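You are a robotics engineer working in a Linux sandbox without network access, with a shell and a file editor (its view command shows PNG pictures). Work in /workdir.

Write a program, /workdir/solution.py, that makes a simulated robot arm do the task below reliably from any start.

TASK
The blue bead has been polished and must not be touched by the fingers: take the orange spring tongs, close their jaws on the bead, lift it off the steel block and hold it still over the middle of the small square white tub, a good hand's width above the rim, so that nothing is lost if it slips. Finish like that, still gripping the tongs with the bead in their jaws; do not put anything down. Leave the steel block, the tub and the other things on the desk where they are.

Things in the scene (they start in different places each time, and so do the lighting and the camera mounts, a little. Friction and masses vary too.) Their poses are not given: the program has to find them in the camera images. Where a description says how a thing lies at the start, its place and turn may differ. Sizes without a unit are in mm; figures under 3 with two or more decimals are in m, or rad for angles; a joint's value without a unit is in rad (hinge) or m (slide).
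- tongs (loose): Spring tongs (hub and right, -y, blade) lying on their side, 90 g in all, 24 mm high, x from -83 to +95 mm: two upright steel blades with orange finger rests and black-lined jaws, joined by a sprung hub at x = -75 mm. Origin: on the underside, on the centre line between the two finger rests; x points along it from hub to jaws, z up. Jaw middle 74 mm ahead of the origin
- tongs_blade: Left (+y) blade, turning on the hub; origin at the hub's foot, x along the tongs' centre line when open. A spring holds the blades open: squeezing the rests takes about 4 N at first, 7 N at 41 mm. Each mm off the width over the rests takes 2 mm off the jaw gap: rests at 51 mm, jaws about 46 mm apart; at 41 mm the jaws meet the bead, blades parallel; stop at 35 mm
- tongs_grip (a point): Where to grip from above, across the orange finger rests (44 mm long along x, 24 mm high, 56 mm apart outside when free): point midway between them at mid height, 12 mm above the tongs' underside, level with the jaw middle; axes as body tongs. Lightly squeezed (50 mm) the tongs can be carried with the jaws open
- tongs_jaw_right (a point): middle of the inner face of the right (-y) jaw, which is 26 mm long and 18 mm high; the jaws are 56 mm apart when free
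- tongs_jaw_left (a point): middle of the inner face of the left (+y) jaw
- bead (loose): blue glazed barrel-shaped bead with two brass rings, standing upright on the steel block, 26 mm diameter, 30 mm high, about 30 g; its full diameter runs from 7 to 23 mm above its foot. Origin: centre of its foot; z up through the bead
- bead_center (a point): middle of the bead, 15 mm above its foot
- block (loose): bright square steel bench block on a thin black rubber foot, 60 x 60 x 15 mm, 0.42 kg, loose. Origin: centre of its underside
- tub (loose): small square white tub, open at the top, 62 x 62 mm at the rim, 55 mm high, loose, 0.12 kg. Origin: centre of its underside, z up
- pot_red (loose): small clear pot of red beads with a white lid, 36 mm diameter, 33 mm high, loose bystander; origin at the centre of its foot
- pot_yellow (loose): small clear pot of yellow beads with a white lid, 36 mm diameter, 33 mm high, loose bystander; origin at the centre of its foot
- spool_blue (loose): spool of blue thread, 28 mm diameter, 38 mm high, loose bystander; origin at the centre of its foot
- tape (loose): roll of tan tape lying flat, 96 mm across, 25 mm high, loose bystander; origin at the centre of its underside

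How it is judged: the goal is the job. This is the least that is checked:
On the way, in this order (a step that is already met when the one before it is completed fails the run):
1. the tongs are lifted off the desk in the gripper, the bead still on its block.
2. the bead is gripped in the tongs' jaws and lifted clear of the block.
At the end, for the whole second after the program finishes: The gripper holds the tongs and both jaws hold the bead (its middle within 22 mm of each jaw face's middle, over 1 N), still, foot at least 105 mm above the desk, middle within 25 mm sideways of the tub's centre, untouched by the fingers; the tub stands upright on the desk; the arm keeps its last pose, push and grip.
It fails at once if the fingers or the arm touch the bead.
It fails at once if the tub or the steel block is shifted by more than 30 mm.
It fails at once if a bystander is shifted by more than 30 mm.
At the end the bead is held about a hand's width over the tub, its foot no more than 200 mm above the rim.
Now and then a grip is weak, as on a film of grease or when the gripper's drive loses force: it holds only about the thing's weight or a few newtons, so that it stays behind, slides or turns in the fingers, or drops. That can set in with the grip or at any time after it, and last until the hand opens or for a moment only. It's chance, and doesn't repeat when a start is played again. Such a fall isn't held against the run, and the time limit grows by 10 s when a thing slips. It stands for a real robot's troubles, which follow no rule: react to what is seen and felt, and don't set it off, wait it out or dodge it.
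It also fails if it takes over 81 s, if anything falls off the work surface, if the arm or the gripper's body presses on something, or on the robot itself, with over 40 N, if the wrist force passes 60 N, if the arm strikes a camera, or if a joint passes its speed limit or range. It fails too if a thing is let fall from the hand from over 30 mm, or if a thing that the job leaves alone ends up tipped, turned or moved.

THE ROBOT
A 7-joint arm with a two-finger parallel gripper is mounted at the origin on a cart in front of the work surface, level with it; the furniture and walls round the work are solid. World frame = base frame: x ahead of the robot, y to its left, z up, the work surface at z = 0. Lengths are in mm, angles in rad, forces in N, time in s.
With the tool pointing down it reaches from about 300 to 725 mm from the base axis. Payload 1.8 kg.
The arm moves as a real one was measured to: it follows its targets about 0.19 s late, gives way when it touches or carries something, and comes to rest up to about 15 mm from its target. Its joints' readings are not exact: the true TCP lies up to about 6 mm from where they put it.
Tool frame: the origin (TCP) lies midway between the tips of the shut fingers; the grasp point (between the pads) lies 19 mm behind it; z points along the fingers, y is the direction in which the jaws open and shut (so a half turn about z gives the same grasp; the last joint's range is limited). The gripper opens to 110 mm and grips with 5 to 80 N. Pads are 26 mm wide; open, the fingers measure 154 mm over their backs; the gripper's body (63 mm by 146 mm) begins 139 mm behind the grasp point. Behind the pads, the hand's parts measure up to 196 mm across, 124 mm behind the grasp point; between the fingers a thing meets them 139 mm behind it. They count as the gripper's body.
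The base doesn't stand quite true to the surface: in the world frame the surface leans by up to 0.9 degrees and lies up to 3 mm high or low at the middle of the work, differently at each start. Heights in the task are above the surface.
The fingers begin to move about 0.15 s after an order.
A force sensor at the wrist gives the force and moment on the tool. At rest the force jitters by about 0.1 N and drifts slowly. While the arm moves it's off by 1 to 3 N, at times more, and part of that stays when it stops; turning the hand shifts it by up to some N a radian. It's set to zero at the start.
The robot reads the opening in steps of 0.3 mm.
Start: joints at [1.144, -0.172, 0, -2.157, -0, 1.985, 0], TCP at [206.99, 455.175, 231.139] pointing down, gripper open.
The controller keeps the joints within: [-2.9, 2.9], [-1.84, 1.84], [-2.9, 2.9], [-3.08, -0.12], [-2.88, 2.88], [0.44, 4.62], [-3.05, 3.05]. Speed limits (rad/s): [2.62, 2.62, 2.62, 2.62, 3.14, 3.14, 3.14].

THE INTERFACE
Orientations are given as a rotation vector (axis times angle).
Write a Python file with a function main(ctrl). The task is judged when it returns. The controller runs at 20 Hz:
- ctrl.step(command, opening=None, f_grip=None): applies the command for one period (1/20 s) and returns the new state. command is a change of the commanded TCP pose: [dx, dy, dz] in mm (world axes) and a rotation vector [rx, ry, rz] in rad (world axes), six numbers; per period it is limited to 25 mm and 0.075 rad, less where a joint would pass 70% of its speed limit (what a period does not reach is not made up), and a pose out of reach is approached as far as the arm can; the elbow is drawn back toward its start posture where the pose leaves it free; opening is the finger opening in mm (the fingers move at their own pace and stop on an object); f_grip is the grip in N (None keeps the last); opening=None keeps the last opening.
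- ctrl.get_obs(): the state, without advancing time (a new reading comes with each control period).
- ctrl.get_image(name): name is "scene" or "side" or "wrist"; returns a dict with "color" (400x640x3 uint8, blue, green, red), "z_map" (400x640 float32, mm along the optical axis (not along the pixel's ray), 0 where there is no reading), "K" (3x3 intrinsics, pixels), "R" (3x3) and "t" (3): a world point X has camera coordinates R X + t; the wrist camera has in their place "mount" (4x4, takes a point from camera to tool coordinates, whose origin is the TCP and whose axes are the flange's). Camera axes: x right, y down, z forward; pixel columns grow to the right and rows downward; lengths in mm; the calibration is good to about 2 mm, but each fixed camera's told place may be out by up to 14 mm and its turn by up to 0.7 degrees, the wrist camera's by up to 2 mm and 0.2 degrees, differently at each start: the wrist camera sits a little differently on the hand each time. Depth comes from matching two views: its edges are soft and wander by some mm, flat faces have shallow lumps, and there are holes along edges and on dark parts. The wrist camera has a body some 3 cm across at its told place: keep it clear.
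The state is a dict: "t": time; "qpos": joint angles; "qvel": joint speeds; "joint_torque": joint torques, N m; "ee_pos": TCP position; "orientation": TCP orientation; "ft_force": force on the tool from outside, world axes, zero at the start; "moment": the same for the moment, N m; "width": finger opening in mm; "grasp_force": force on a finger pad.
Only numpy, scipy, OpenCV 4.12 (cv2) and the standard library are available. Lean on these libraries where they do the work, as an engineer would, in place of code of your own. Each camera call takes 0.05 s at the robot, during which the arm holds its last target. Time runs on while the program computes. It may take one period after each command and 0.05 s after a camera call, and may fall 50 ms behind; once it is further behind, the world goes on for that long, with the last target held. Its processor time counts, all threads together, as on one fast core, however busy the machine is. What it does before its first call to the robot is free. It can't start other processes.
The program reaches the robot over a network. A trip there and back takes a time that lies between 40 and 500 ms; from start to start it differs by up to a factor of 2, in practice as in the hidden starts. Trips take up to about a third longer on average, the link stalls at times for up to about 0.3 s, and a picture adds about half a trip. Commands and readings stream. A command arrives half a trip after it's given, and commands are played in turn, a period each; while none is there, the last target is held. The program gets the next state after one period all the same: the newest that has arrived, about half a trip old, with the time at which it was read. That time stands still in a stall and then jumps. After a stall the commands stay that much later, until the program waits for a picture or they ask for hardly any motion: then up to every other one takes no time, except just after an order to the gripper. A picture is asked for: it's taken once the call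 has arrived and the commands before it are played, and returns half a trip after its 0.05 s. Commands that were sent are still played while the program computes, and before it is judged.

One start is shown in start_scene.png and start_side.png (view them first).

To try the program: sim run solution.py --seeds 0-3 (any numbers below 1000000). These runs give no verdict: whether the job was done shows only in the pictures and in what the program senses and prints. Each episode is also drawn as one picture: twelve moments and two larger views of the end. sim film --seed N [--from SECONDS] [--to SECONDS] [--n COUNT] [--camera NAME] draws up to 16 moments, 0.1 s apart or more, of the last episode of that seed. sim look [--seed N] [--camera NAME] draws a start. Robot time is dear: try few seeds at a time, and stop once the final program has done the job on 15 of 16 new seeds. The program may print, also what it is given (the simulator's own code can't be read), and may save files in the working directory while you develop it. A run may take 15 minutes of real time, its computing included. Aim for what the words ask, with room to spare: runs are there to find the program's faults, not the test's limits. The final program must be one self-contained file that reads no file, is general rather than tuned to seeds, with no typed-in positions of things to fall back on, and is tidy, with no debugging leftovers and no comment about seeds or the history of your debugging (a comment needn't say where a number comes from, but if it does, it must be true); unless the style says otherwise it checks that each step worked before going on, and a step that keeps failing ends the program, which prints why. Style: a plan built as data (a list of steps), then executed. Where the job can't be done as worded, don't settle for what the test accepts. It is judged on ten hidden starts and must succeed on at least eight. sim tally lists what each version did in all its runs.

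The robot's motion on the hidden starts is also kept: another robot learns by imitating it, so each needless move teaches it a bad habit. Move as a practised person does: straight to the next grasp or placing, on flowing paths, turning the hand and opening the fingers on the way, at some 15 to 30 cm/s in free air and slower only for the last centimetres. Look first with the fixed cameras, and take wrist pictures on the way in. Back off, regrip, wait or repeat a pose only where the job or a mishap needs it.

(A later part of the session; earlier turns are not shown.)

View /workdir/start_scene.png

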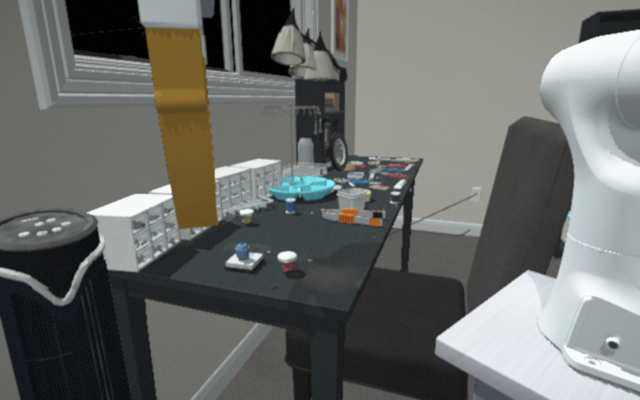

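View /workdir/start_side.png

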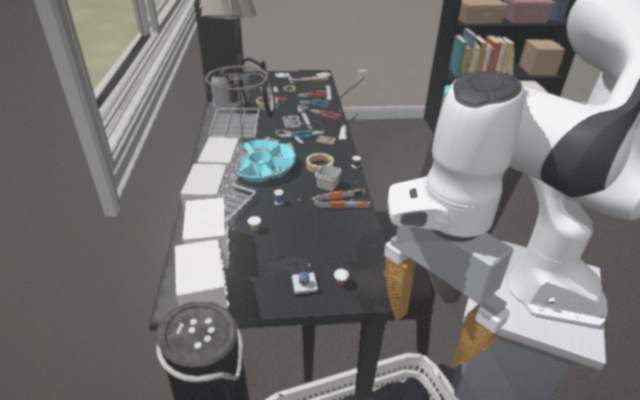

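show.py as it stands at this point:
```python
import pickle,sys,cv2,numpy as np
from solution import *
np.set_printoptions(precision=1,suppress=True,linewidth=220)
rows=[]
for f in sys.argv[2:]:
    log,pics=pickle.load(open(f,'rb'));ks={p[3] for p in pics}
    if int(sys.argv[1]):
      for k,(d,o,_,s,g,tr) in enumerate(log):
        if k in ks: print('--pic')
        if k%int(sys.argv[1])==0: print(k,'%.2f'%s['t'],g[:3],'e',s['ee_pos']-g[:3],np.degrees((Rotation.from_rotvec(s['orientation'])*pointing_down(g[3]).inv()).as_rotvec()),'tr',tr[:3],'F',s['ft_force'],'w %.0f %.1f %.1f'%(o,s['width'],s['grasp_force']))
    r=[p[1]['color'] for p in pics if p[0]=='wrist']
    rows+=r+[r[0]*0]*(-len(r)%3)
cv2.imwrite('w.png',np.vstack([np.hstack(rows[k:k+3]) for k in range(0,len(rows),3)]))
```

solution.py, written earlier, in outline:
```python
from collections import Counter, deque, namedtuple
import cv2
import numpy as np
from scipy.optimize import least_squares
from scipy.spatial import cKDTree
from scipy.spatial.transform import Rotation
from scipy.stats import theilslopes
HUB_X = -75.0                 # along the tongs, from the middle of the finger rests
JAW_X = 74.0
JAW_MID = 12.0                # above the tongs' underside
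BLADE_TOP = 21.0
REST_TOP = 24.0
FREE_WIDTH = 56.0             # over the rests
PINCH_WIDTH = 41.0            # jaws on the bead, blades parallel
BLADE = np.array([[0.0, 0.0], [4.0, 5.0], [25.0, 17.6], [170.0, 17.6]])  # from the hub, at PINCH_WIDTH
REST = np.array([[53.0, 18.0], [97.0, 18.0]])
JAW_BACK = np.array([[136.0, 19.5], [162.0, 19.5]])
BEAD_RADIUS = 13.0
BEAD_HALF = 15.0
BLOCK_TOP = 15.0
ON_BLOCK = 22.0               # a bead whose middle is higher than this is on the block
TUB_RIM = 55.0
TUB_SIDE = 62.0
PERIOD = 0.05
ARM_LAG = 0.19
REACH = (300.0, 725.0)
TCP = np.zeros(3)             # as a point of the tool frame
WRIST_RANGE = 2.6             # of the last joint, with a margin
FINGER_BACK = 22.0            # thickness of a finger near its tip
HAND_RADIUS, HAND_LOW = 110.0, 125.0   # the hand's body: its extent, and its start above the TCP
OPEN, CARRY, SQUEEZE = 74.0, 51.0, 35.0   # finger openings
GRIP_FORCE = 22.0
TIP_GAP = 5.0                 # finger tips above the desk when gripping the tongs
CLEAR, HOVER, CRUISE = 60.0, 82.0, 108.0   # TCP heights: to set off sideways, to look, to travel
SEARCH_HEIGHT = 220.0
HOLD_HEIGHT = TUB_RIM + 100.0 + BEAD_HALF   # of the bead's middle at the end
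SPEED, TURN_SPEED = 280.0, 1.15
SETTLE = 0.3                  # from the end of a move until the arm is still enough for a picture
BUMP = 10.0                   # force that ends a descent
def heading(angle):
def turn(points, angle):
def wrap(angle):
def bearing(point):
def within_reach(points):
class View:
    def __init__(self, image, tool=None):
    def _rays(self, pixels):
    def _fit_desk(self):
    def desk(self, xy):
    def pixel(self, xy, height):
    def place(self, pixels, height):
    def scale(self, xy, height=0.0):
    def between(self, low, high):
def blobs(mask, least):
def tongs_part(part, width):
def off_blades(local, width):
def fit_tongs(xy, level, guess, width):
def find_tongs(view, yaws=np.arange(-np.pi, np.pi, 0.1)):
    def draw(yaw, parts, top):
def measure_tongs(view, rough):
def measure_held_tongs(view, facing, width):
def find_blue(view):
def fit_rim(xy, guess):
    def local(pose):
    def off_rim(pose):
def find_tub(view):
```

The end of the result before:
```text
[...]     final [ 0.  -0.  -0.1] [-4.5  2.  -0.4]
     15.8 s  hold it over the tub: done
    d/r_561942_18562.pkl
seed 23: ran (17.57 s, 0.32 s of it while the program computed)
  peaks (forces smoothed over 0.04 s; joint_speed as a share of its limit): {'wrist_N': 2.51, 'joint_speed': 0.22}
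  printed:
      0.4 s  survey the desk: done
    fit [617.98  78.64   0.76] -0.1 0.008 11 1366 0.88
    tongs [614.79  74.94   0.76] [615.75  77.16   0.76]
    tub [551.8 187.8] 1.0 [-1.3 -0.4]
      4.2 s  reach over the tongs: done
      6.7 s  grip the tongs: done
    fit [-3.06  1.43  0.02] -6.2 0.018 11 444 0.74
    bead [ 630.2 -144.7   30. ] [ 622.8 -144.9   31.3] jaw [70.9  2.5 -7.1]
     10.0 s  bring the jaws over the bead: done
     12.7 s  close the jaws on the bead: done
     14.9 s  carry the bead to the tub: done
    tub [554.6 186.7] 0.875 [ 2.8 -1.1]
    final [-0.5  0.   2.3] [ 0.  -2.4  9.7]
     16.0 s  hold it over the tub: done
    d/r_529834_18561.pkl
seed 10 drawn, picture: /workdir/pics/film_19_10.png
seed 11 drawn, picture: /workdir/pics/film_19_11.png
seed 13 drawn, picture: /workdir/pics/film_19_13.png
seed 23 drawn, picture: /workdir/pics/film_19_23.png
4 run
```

```bash
cd /workdir; python3 show.py 0 d/r_*_1856*.pkl; python3 show.py 3 d/r_529834_18561.pkl | cut -c1-150; cat > plot.py <<'E'
import pickle,sys,cv2,numpy as np
from solution import *
out=[]
for f in sys.argv[1:]:
    log,pics=pickle.load(open(f,'rb'));t=np.array([l[3]['t'] for l in log]);p=np.array([l[3]['ee_pos'] for l in log]);w=np.array([l[3]['width'] for l in log]);g=np.array([l[3]['grasp_force'] for l in log])
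    k=np.r_[True,np.diff(t)>0];t,p,w,g=t[k],p[k],w[k],g[k];v=np.linalg.norm(np.gradient(p,t,axis=0),axis=1)
    a=np.full((230,1500,3),255,'u1');sc=1480/max(t[-1],17)
    for s in range(int(t[-1])+1): cv2.line(a,(int(s*sc),0),(int(s*sc),230),(225,225,225))
    for y,c in((v*.6,(255,0,0)),(p[:,2],(0,150,0)),(w*2,(0,0,255)),(g*4,(0,140,255))): cv2.polylines(a,[np.int32(np.c_[t*sc,225-y])],0,c,1,cv2.LINE_AA)
    out.append(a)
cv2.imwrite('pl.png',np.vstack(out))
E
python3 plot.py d/r_*_1856*.pkl
```

View /workdir/pl.png

```text
--pic
0 0.63 [207.7 455.4 232. ] e [-0.1  0.1  0. ] [ 0.1 -0.   0. ] tr [0. 0. 0.] F [-0.1 -0.1 -0. ] w 74 110.4 0.0
3 0.78 [215.  448.6 232. ] e [-7.3  6.8  0. ] [ 0.1 -0.   0.4] tr [0. 0. 0.] F [-0.   0.2 -0.1] w 74 110.4 0.0
6 0.93 [238.3 426.9 232. ] e [-30.6  28.6  -0. ] [ 0.1 -0.   1.7] tr [0. 0. 0.] F [0.  0.  0.1] w 74 110.4 0.0
9 1.07 [268.7 398.4 232. ] e [-61.  57.   0.] [ 0.1 -0.   3.3] tr [0. 0. 0.] F [-0.4  0.1  0.1] w 74 103.7 0.0
12 1.23 [299.3 369.9 232. ] e [-87.3  83.6  -0. ] [0.2 0.  4.4] tr [0. 0. 0.] F [-1.4  0.8  0.3] w 74 75.3 0.0
15 1.38 [329.8 341.3 232. ] e [-99.7 100.3  -0.7] [0.2 0.2 4.8] tr [0. 0. 0.] F [-0.8  1.3 -0.1] w 74 74.2 0.0
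18 1.53 [360.3 312.8 232. ] e [-97.4 102.7  -1.3] [0.1 0.4 4.7] tr [0. 0. 0.] F [ 0.9 -0.9  1.5] w 74 73.9 0.0
21 1.68 [390.9 284.2 231.5] e [-93.3  99.7  -0.3] [0.2 0.4 4.5] tr [0. 0. 0.] F [ 0.4 -0.5  0.6] w 74 73.9 0.0
24 1.83 [421.4 255.7 224.9] e [-93.   97.6   7.1] [0.4 0.3 4.5] tr [0. 0. 0.] F [ 0.4 -0.5 -0.6] w 74 73.9 0.0
27 1.98 [451.9 227.2 210.2] e [-94.9  96.5  22. ] [0.4 0.3 4.5] tr [0. 0. 0.] F [-0.3 -0.5 -0.5] w 74 73.9 0.0
30 2.13 [482.5 198.6 193.8] e [-99.7  93.9  37.4] [0.5 0.4 4.6] tr [0. 0. 0.] F [-1.2 -0.5 -0.1] w 74 73.9 0.0
33 2.28 [513.  170.1 177.5] e [-105.3   91.4   51.1] [0.8 0.4 4.6] tr [0. 0. 0.] F [-0.2  0.2  1.6] w 74 73.9 0.0
36 2.43 [543.5 141.5 161.1] e [-107.1   90.4   57.9] [1.  0.  4.7] tr [0. 0. 0.] F [-0.7  0.6  0.4] w 74 73.9 0.0
39 2.58 [573.  114.  144.7] e [-106.4   87.    58.4] [ 0.4 -0.4  4.8] tr [0. 0. 0.] F [ 0.8 -1.1  0.8] w 74 73.9 0.0
42 2.73 [596.2  92.3 128.4] e [-100.4   78.9   57.6] [-0.1 -0.5  4.6] tr [0. 0. 0.] F [ 0.6 -1.1  1.1] w 74 73.9 0.0
45 2.88 [609.8  79.6 112. ] e [-85.1  63.6  58. ] [-0.2 -0.4  3.7] tr [0. 0. 0.] F [ 0.7 -1.6  0.5] w 74 73.9 0.0
48 3.03 [614.5  75.2  96. ] e [-61.4  40.6  58.7] [-0.2 -0.3  2.4] tr [0. 0. 0.] F [-0.1 -0.9 -0.2] w 74 73.9 0.0
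51 3.18 [614.8  74.9  85.2] e [-36.4  16.4  53.7] [-0.4 -0.2  1. ] tr [0. 0. 0.] F [-0.3 -1.6  0.6] w 74 73.9 0.0
54 3.33 [614.8  74.9  82. ] e [-18.4  -1.   39.5] [-0.6 -0.1  0.1] tr [0. 0. 0.] F [ 0.7 -0.9  0.8] w 74 73.9 0.0
57 3.48 [614.8  74.9  82. ] e [-9.5 -7.3 21.5] [-0.9  0.  -0.3] tr [0. 0. 0.] F [ 1.4 -1.1  0.1] w 74 73.9 0.0
60 3.63 [614.8  74.9  82. ] e [-7.5 -6.7  6.8] [-1.   0.3 -0.2] tr [0. 0. 0.] F [ 0.3 -1.  -0.7] w 74 73.9 0.0
--pic
63 4.38 [615.1  75.3  79. ] e [-5.6 -2.1  3.5] [-0.1  0.4 -0.1] tr [ 1.8  0.6 -0.2] F [-0.1 -1.2  0.2] w 74 73.9 0.0
66 4.53 [617.2  77.7  67. ] e [-7.7 -4.3 15.5] [-0.1  0.4 -0.1] tr [ 5.7  2.  -0.6] F [ 0.1 -1.   0.1] w 74 73.9 0.0
69 4.68 [618.   78.6  50.9] e [-8.5 -5.2 31.6] [-0.1  0.4 -0.1] tr [ 6.5  2.1 -0.6] F [ 0.3 -1.2  0.2] w 74 73.9 0.0
72 4.83 [618.   78.6  40.7] e [-7.7 -4.  41.3] [ 0.   0.3 -0.1] tr [ 6.   1.8 -0.6] F [-0.4 -0.9  0.2] w 74 73.9 0.0
75 4.98 [618.   78.6  35.5] e [-4.  -1.3 40.9] [ 0.2 -0.2  0.1] tr [ 5.9  1.3 -0.6] F [ 0.6 -0.5  1.7] w 74 73.9 0.0
78 5.13 [618.   78.6  25.3] e [-1.1  0.6 36.4] [ 0.1 -0.3  0.3] tr [ 6.5  1.4 -0.6] F [-0.6 -0.2  0.6] w 74 73.9 0.0
81 5.28 [618.   78.6  15.2] e [-0.6  0.5 30.9] [-0.  -0.1  0.4] tr [ 6.7  1.4 -0.6] F [ 0.2 -0.9 -0.1] w 74 73.9 0.0
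84 5.43 [618.   78.6  10.7] e [-0.8  0.1 26.4] [0.  0.1 0.3] tr [ 6.7  1.4 -0.6] F [ 0.2 -1.7 -0.6] w 74 73.9 0.0
87 5.58 [618.   78.6  10.7] e [-0.2  0.3 20.2] [0.1 0.1 0.3] tr [ 6.7  1.3 -0.6] F [ 0.1 -0.8 -0.1] w 74 73.9 0.0
90 5.73 [618.   78.6  10.7] e [ 0.6  0.6 11.9] [0.2 0.1 0.2] tr [ 6.5  1.2 -0.6] F [-0.3 -1.   0.5] w 74 73.9 0.0
93 5.88 [618.   78.6  10.7] e [0.8 0.9 4. ] [0.3 0.1 0.2] tr [ 6.3  1.  -0.6] F [-0.1 -1.1 -0. ] w 74 73.9 0.0
96 6.03 [618.   78.6  10.7] e [0.6 1.4 1.2] [0.4 0.2 0.2] tr [ 6.3  1.  -0.6] F [-0.2 -1.2 -0.1] w 66 73.9 0.0
99 6.18 [618.   78.6  10.7] e [0.9 1.8 1. ] [0.5 0.2 0.3] tr [ 6.3  1.  -0.6] F [-0.1 -1.5  0.2] w 55 73.9 0.0
102 6.33 [618.   78.6  10.7] e [0.8 1.6 0.8] [0.5 0.2 0.3] tr [ 6.3  1.  -0.6] F [ 0.  -1.2 -0.2] w 51 73.9 0.0
105 6.48 [618.   78.6  10.7] e [0.9 1.6 0.6] [0.5 0.2 0.3] tr [ 6.3  1.  -0.6] F [ 0.1 -1.4  0.1] w 51 68.3 0.0
108 6.63 [618.   78.6  10.7] e [0.8 1.8 0.4] [0.5 0.2 0.3] tr [ 6.3  1.  -0.6] F [-0.  -1.4  0.7] w 51 57.2 3.5
111 6.78 [618.   78.6  10.8] e [0.9 2.1 0.3] [0.5 0.2 0.3] tr [ 6.3  1.  -0.6] F [-0.5 -1.6  1.2] w 51 51.4 4.5
114 6.93 [618.   78.6  17.9] e [ 1.   2.2 -6.8] [0.5 0.2 0.3] tr [ 6.3  1.  -0.6] F [-0.5 -1.5  1.1] w 51 51.1 4.5
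117 7.06 [618.   78.6  41. ] e [  1.1   2.1 -29.9] [0.5 0.2 0.3] tr [ 6.3  1.  -0.6] F [-0.5 -1.3  1.1] w 51 51.1 4.5
120 7.06 [618.   78.5  71.1] e [  1.1   2.3 -60. ] [0.5 0.2 0.3] tr [ 6.3  1.  -0.6] F [-0.5 -1.3  1.1] w 51 51.1 4.5
123 7.38 [616.5  68.8  98.8] e [  4.   11.6 -86.8] [0.4 0.1 0.3] tr [ 6.3  1.  -0.6] F [ 0.2 -1.1 -0.9] w 51 51.1 4.3
126 7.53 [611.7  37.4 113.9] e [  10.2   42.9 -100.9] [ 0.4 -0.1  0.3] tr [ 6.3  1.  -0.6] F [ 0.2 -1.3 -1.2] w 51 51.1 4.3
129 7.68 [605.6  -3.7 116.5] e [ 20.   84.1 -98.2] [ 0.4 -0.6  0.4] tr [ 6.3  1.  -0.6] F [ 0.8 -1.5 -2.2] w 51 51.1 4.3
132 7.83 [599.3 -44.8 116.5] e [ 29.6 126.1 -77.5] [ 0.4 -0.9  0.4] tr [ 6.3  1.  -0.6] F [-0.1 -1.5 -2.4] w 51 51.1 4.3
135 7.98 [593.1 -85.9 116.5] e [ 37.5 165.8 -44.8] [ 0.6 -1.1  0.4] tr [ 6.3  1.  -0.6] F [ 0.7 -0.1 -1. ] w 51 51.1 4.3
138 8.13 [ 587.  -126.7  116.5] e [ 43.2 191.7 -15.3] [ 0.6 -1.4 -0.4] tr [ 6.3  1.  -0.6] F [0.6 0.5 0.6] w 51 51.1 4.3
141 8.28 [ 581.7 -161.5  116.5] e [ 47.6 190.6  -0.3] [ 0.5 -1.7 -0.8] tr [ 6.3  1.  -0.6] F [-0.2  0.1  0.5] w 51 51.1 4.3
144 8.43 [ 578.3 -184.4  115.8] e [ 44.9 167.8   0.4] [ 0.2 -1.5 -1.1] tr [ 6.3  1.  -0.6] F [ 0.4 -2.5  0.2] w 51 51.1 4.3
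147 8.58 [ 576.8 -194.2  108.4] e [ 36.  128.7   3.8] [-0.2 -0.8 -1.2] tr [ 6.3  1.  -0.6] F [ 0.2 -2.3 -1.4] w 51 51.1 4.3
150 8.73 [ 576.6 -195.7   96.9] e [27.9 88.1 14. ] [-0.4 -0.6 -1.1] tr [ 6.3  1.  -0.6] F [ 0.5 -2.6 -1.4] w 51 51.1 4.3
153 8.88 [ 576.6 -195.7   90.9] e [19.8 49.1 20.4] [-0.7 -0.5 -1. ] tr [ 6.3  1.  -0.6] F [ 0.1 -2.5 -1.4] w 51 51.1 4.3
156 9.03 [ 576.6 -195.7   90.5] e [11.4 18.2 21.1] [-0.8 -0.5 -1. ] tr [ 6.3  1.  -0.6] F [ 0.8 -2.  -1.1] w 51 51.1 4.3
159 9.18 [ 576.6 -195.7   90.5] e [ 5.8  0.8 20.9] [-0.8 -0.4 -0.9] tr [ 6.3  1.  -0.6] F [-0.2 -2.  -0.5] w 51 51.1 4.3
--pic
162 10.04 [ 576.5 -195.6   89.5] e [3.  0.8 0.4] [-0.3  0.4 -0.5] tr [ 5.8  0.8 -0.5] F [-0.1 -1.3 -1.1] w 51 51.1 4.3
165 10.19 [ 573.1 -193.8   80.5] e [ 6.5 -1.   9.4] [-0.2  0.4 -0.5] tr [ 3.8  0.2 -0.1] F [ 0.1 -1.3 -0.8] w 51 51.1 4.3
168 10.34 [ 569.6 -191.9   67.9] e [10.  -2.7 22. ] [-0.2  0.4 -0.5] tr [ 2.6 -0.1  0.1] F [ 0.1 -1.1 -1.1] w 51 51.1 4.3
171 10.49 [ 569.6 -191.9   61.6] e [10.3 -2.8 28.1] [-0.2  0.3 -0.5] tr [ 2.8 -0.1  0.1] F [ 0.1 -1.2 -0.5] w 51 51.1 4.3
174 10.64 [ 569.6 -191.9   61.6] e [ 9.8 -3.3 23.4] [-0.3 -0.1 -0.3] tr [ 2.7 -0.1  0.1] F [ 0.7 -0.9 -0.9] w 51 51.1 4.3
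177 10.79 [ 569.6 -191.9   61.6] e [ 4.2 -2.6 11.8] [-0.2 -0.2 -0.2] tr [2.6 0.  0.1] F [-0.4 -0.4 -2. ] w 51 51.1 4.3
180 10.94 [ 569.6 -191.9   58.6] e [-0.2 -1.1  5.7] [-0.1  0.  -0.1] tr [2.5 0.2 0.1] F [ 0.4 -1.2 -1.7] w 51 51.1 4.3
183 11.09 [ 569.6 -191.9   48.6] e [-0.9  0.1 13.4] [ 0.   0.1 -0.1] tr [2.8 0.3 0.1] F [-0.1 -1.3 -1.1] w 51 51.1 4.3
186 11.24 [ 569.6 -191.9   38.2] e [-0.6  0.7 23.7] [ 0.1  0.1 -0.1] tr [ 3.1  0.  -0. ] F [-0.  -1.1 -0.7] w 51 51.1 4.3
189 11.39 [ 569.6 -191.9   32.6] e [-0.2  0.9 28.9] [ 0.2 -0.  -0.1] tr [ 3.1 -0.3 -0.1] F [ 0.1 -1.3 -0.4] w 51 51.1 4.3
192 11.54 [ 569.6 -191.9   32.6] e [ 0.8  0.7 23.9] [ 0.2 -0.3 -0.1] tr [ 2.8 -0.5 -0.1] F [ 0.7 -2.  -0. ] w 51 51.1 4.3
195 11.69 [ 569.6 -191.9   32.6] e [ 0.7  0.7 13.3] [ 0.1 -0.3 -0.1] tr [ 2.4 -0.4 -0.1] F [ 0.6 -0.9 -1.5] w 51 51.1 4.3
198 11.84 [ 569.6 -191.9   32.6] e [0.1 0.9 3.4] [ 0.2 -0.1 -0.1] tr [ 2.5 -0.5 -0.1] F [ 0.8 -1.5 -1.2] w 51 51.1 4.3
201 11.99 [ 569.6 -191.9   32.6] e [-0.5  1.2 -0.2] [ 0.3  0.  -0.1] tr [ 2.6 -0.6 -0.1] F [-0.2 -1.2 -1.2] w 48 51.1 4.3
204 12.14 [ 569.6 -191.9   32.6] e [-0.4  1.5 -0.3] [ 0.3  0.  -0.1] tr [ 2.6 -0.6 -0.1] F [-0.  -1.1 -0.6] w 42 51.1 4.3
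207 12.29 [ 569.6 -191.9   32.6] e [-0.3  1.7 -0.3] [ 0.4 -0.  -0.1] tr [ 2.6 -0.6 -0.1] F [ 0.1 -1.2 -0.8] w 37 51.1 4.3
210 12.44 [ 569.6 -191.9   32.6] e [-0.2  2.  -0.3] [ 0.4 -0.  -0.1] tr [ 2.6 -0.6 -0.1] F [ 0.1 -1.4 -0.9] w 35 48.8 4.7
213 12.59 [ 569.6 -191.9   32.6] e [-0.2  2.2 -0.4] [ 0.5 -0.  -0.1] tr [ 2.6 -0.6 -0.1] F [ 0.3 -1.3 -0.8] w 35 43.5 5.7
216 12.74 [ 569.6 -191.9   32.6] e [-0.1  2.5 -0.4] [ 0.6 -0.1 -0.1] tr [ 2.6 -0.6 -0.1] F [ 0.2 -1.2 -0.8] w 35 38.8 21.9
219 12.89 [ 569.6 -191.9   35.8] e [-0.1  2.6 -3.7] [ 0.6 -0.1 -0.1] tr [ 2.6 -0.6 -0.1] F [ 0.3 -1.2 -0.9] w 35 38.8 21.9
222 13.04 [ 569.6 -191.9   54.3] e [ -0.    2.8 -22.2] [ 0.7 -0.1 -0.2] tr [ 2.6 -0.6 -0.1] F [-0.  -1.  -1.2] w 35 38.8 21.9
225 13.19 [ 569.6 -191.7   84.4] e [  0.    2.9 -52.3] [ 0.7 -0.1 -0.2] tr [ 2.6 -0.6 -0.1] F [ 0. -1. -1.] w 35 38.8 21.9
228 13.34 [ 567.5 -182.3  115.5] e [  2.2  -6.5 -83.3] [ 0.7 -0.1 -0.1] tr [ 2.5 -0.6 -0.1] F [ 0.1 -1.2 -1.1] w 35 38.8 21.9
231 13.48 [ 561.  -151.8  144. ] e [  12.5  -38.3 -105.6] [ 0.5 -0.7 -0. ] tr [ 2.2 -0.5 -0.1] F [ 0.  -1.4 -2.6] w 35 38.8 21.9
234 13.64 [ 552.5 -112.   159.5] e [ 25.  -78.8 -97.5] [ 0.4 -1.1  0.1] tr [ 1.9 -0.5 -0.1] F [ 1.1 -2.4 -3.8] w 35 38.8 21.9
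237 13.79 [544.  -72.1 162.1] e [  34.6 -113.9  -66.1] [ 0.6 -1.3  0.6] tr [ 1.6 -0.4 -0. ] F [-0.2 -3.  -0.7] w 35 38.8 21.9
240 13.94 [535.5 -32.2 162.1] e [  41.3 -133.2  -31.9] [ 0.9 -1.5  0.8] tr [ 1.3 -0.3 -0. ] F [ 1.1 -3.3  0.1] w 35 38.8 21.9
243 14.09 [527.    7.7 162.1] e [  47.2 -133.9   -7.2] [ 1.  -1.7  0.9] tr [ 1.  -0.2 -0. ] F [-0.1 -1.6 -0.4] w 35 38.8 21.9
246 14.24 [518.4  47.7 162.1] e [  47.9 -127.3    0.5] [ 1.2 -1.6  1.1] tr [ 0.7 -0.2 -0. ] F [ 0.  -0.9  0.7] w 35 38.8 21.9
249 14.39 [510.2  86.2 162.1] e [  42.5 -122.1   -1.8] [ 1.3 -0.7  1.1] tr [ 0.4 -0.1 -0. ] F [ 0.1 -1.4 -2.2] w 35 38.8 21.9
252 14.54 [503.7 116.6 162.1] e [  35.9 -112.9   -4.3] [1.2 0.  1.1] tr [ 0.2 -0.  -0. ] F [-0.6 -2.5 -2.1] w 35 38.8 21.9
255 14.69 [499.9 134.3 162.1] e [ 28.8 -92.   -4.3] [1.  0.3 1.1] tr [ 0. -0. -0.] F [ 0.  -1.7 -1.4] w 35 38.8 21.9
258 14.84 [498.6 140.4 162.1] e [ 20.1 -59.6  -3.5] [0.8 0.4 1.1] tr [ 0. -0. -0.] F [ 0.6 -1.2 -1.2] w 35 38.8 21.9
261 14.99 [498.6 140.8 162.1] e [ 11.3 -26.7  -2.9] [0.7 0.4 1.1] tr [ 0. -0. -0.] F [-0.2 -1.  -1.5] w 35 38.8 21.9
264 15.13 [498.6 140.8 162.1] e [ 5.6 -6.1 -2.8] [0.6 0.5 1.1] tr [ 0. -0. -0.] F [-0.6  0.3 -0.4] w 35 38.8 21.9
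--pic
267 15.81 [498.6 140.8 162.1] e [ 3.6  1.3 -2.7] [0.6 0.5 0.6] tr [ 0. -0. -0.] F [-0.2 -0.9 -1.2] w 35 38.8 21.9
270 15.96 [498.6 140.8 162.1] e [ 3.5  1.6 -2.7] [0.6 0.5 0.7] tr [ 0. -0. -0.] F [-0.3 -1.  -1.1] w 35 38.8 21.9
```

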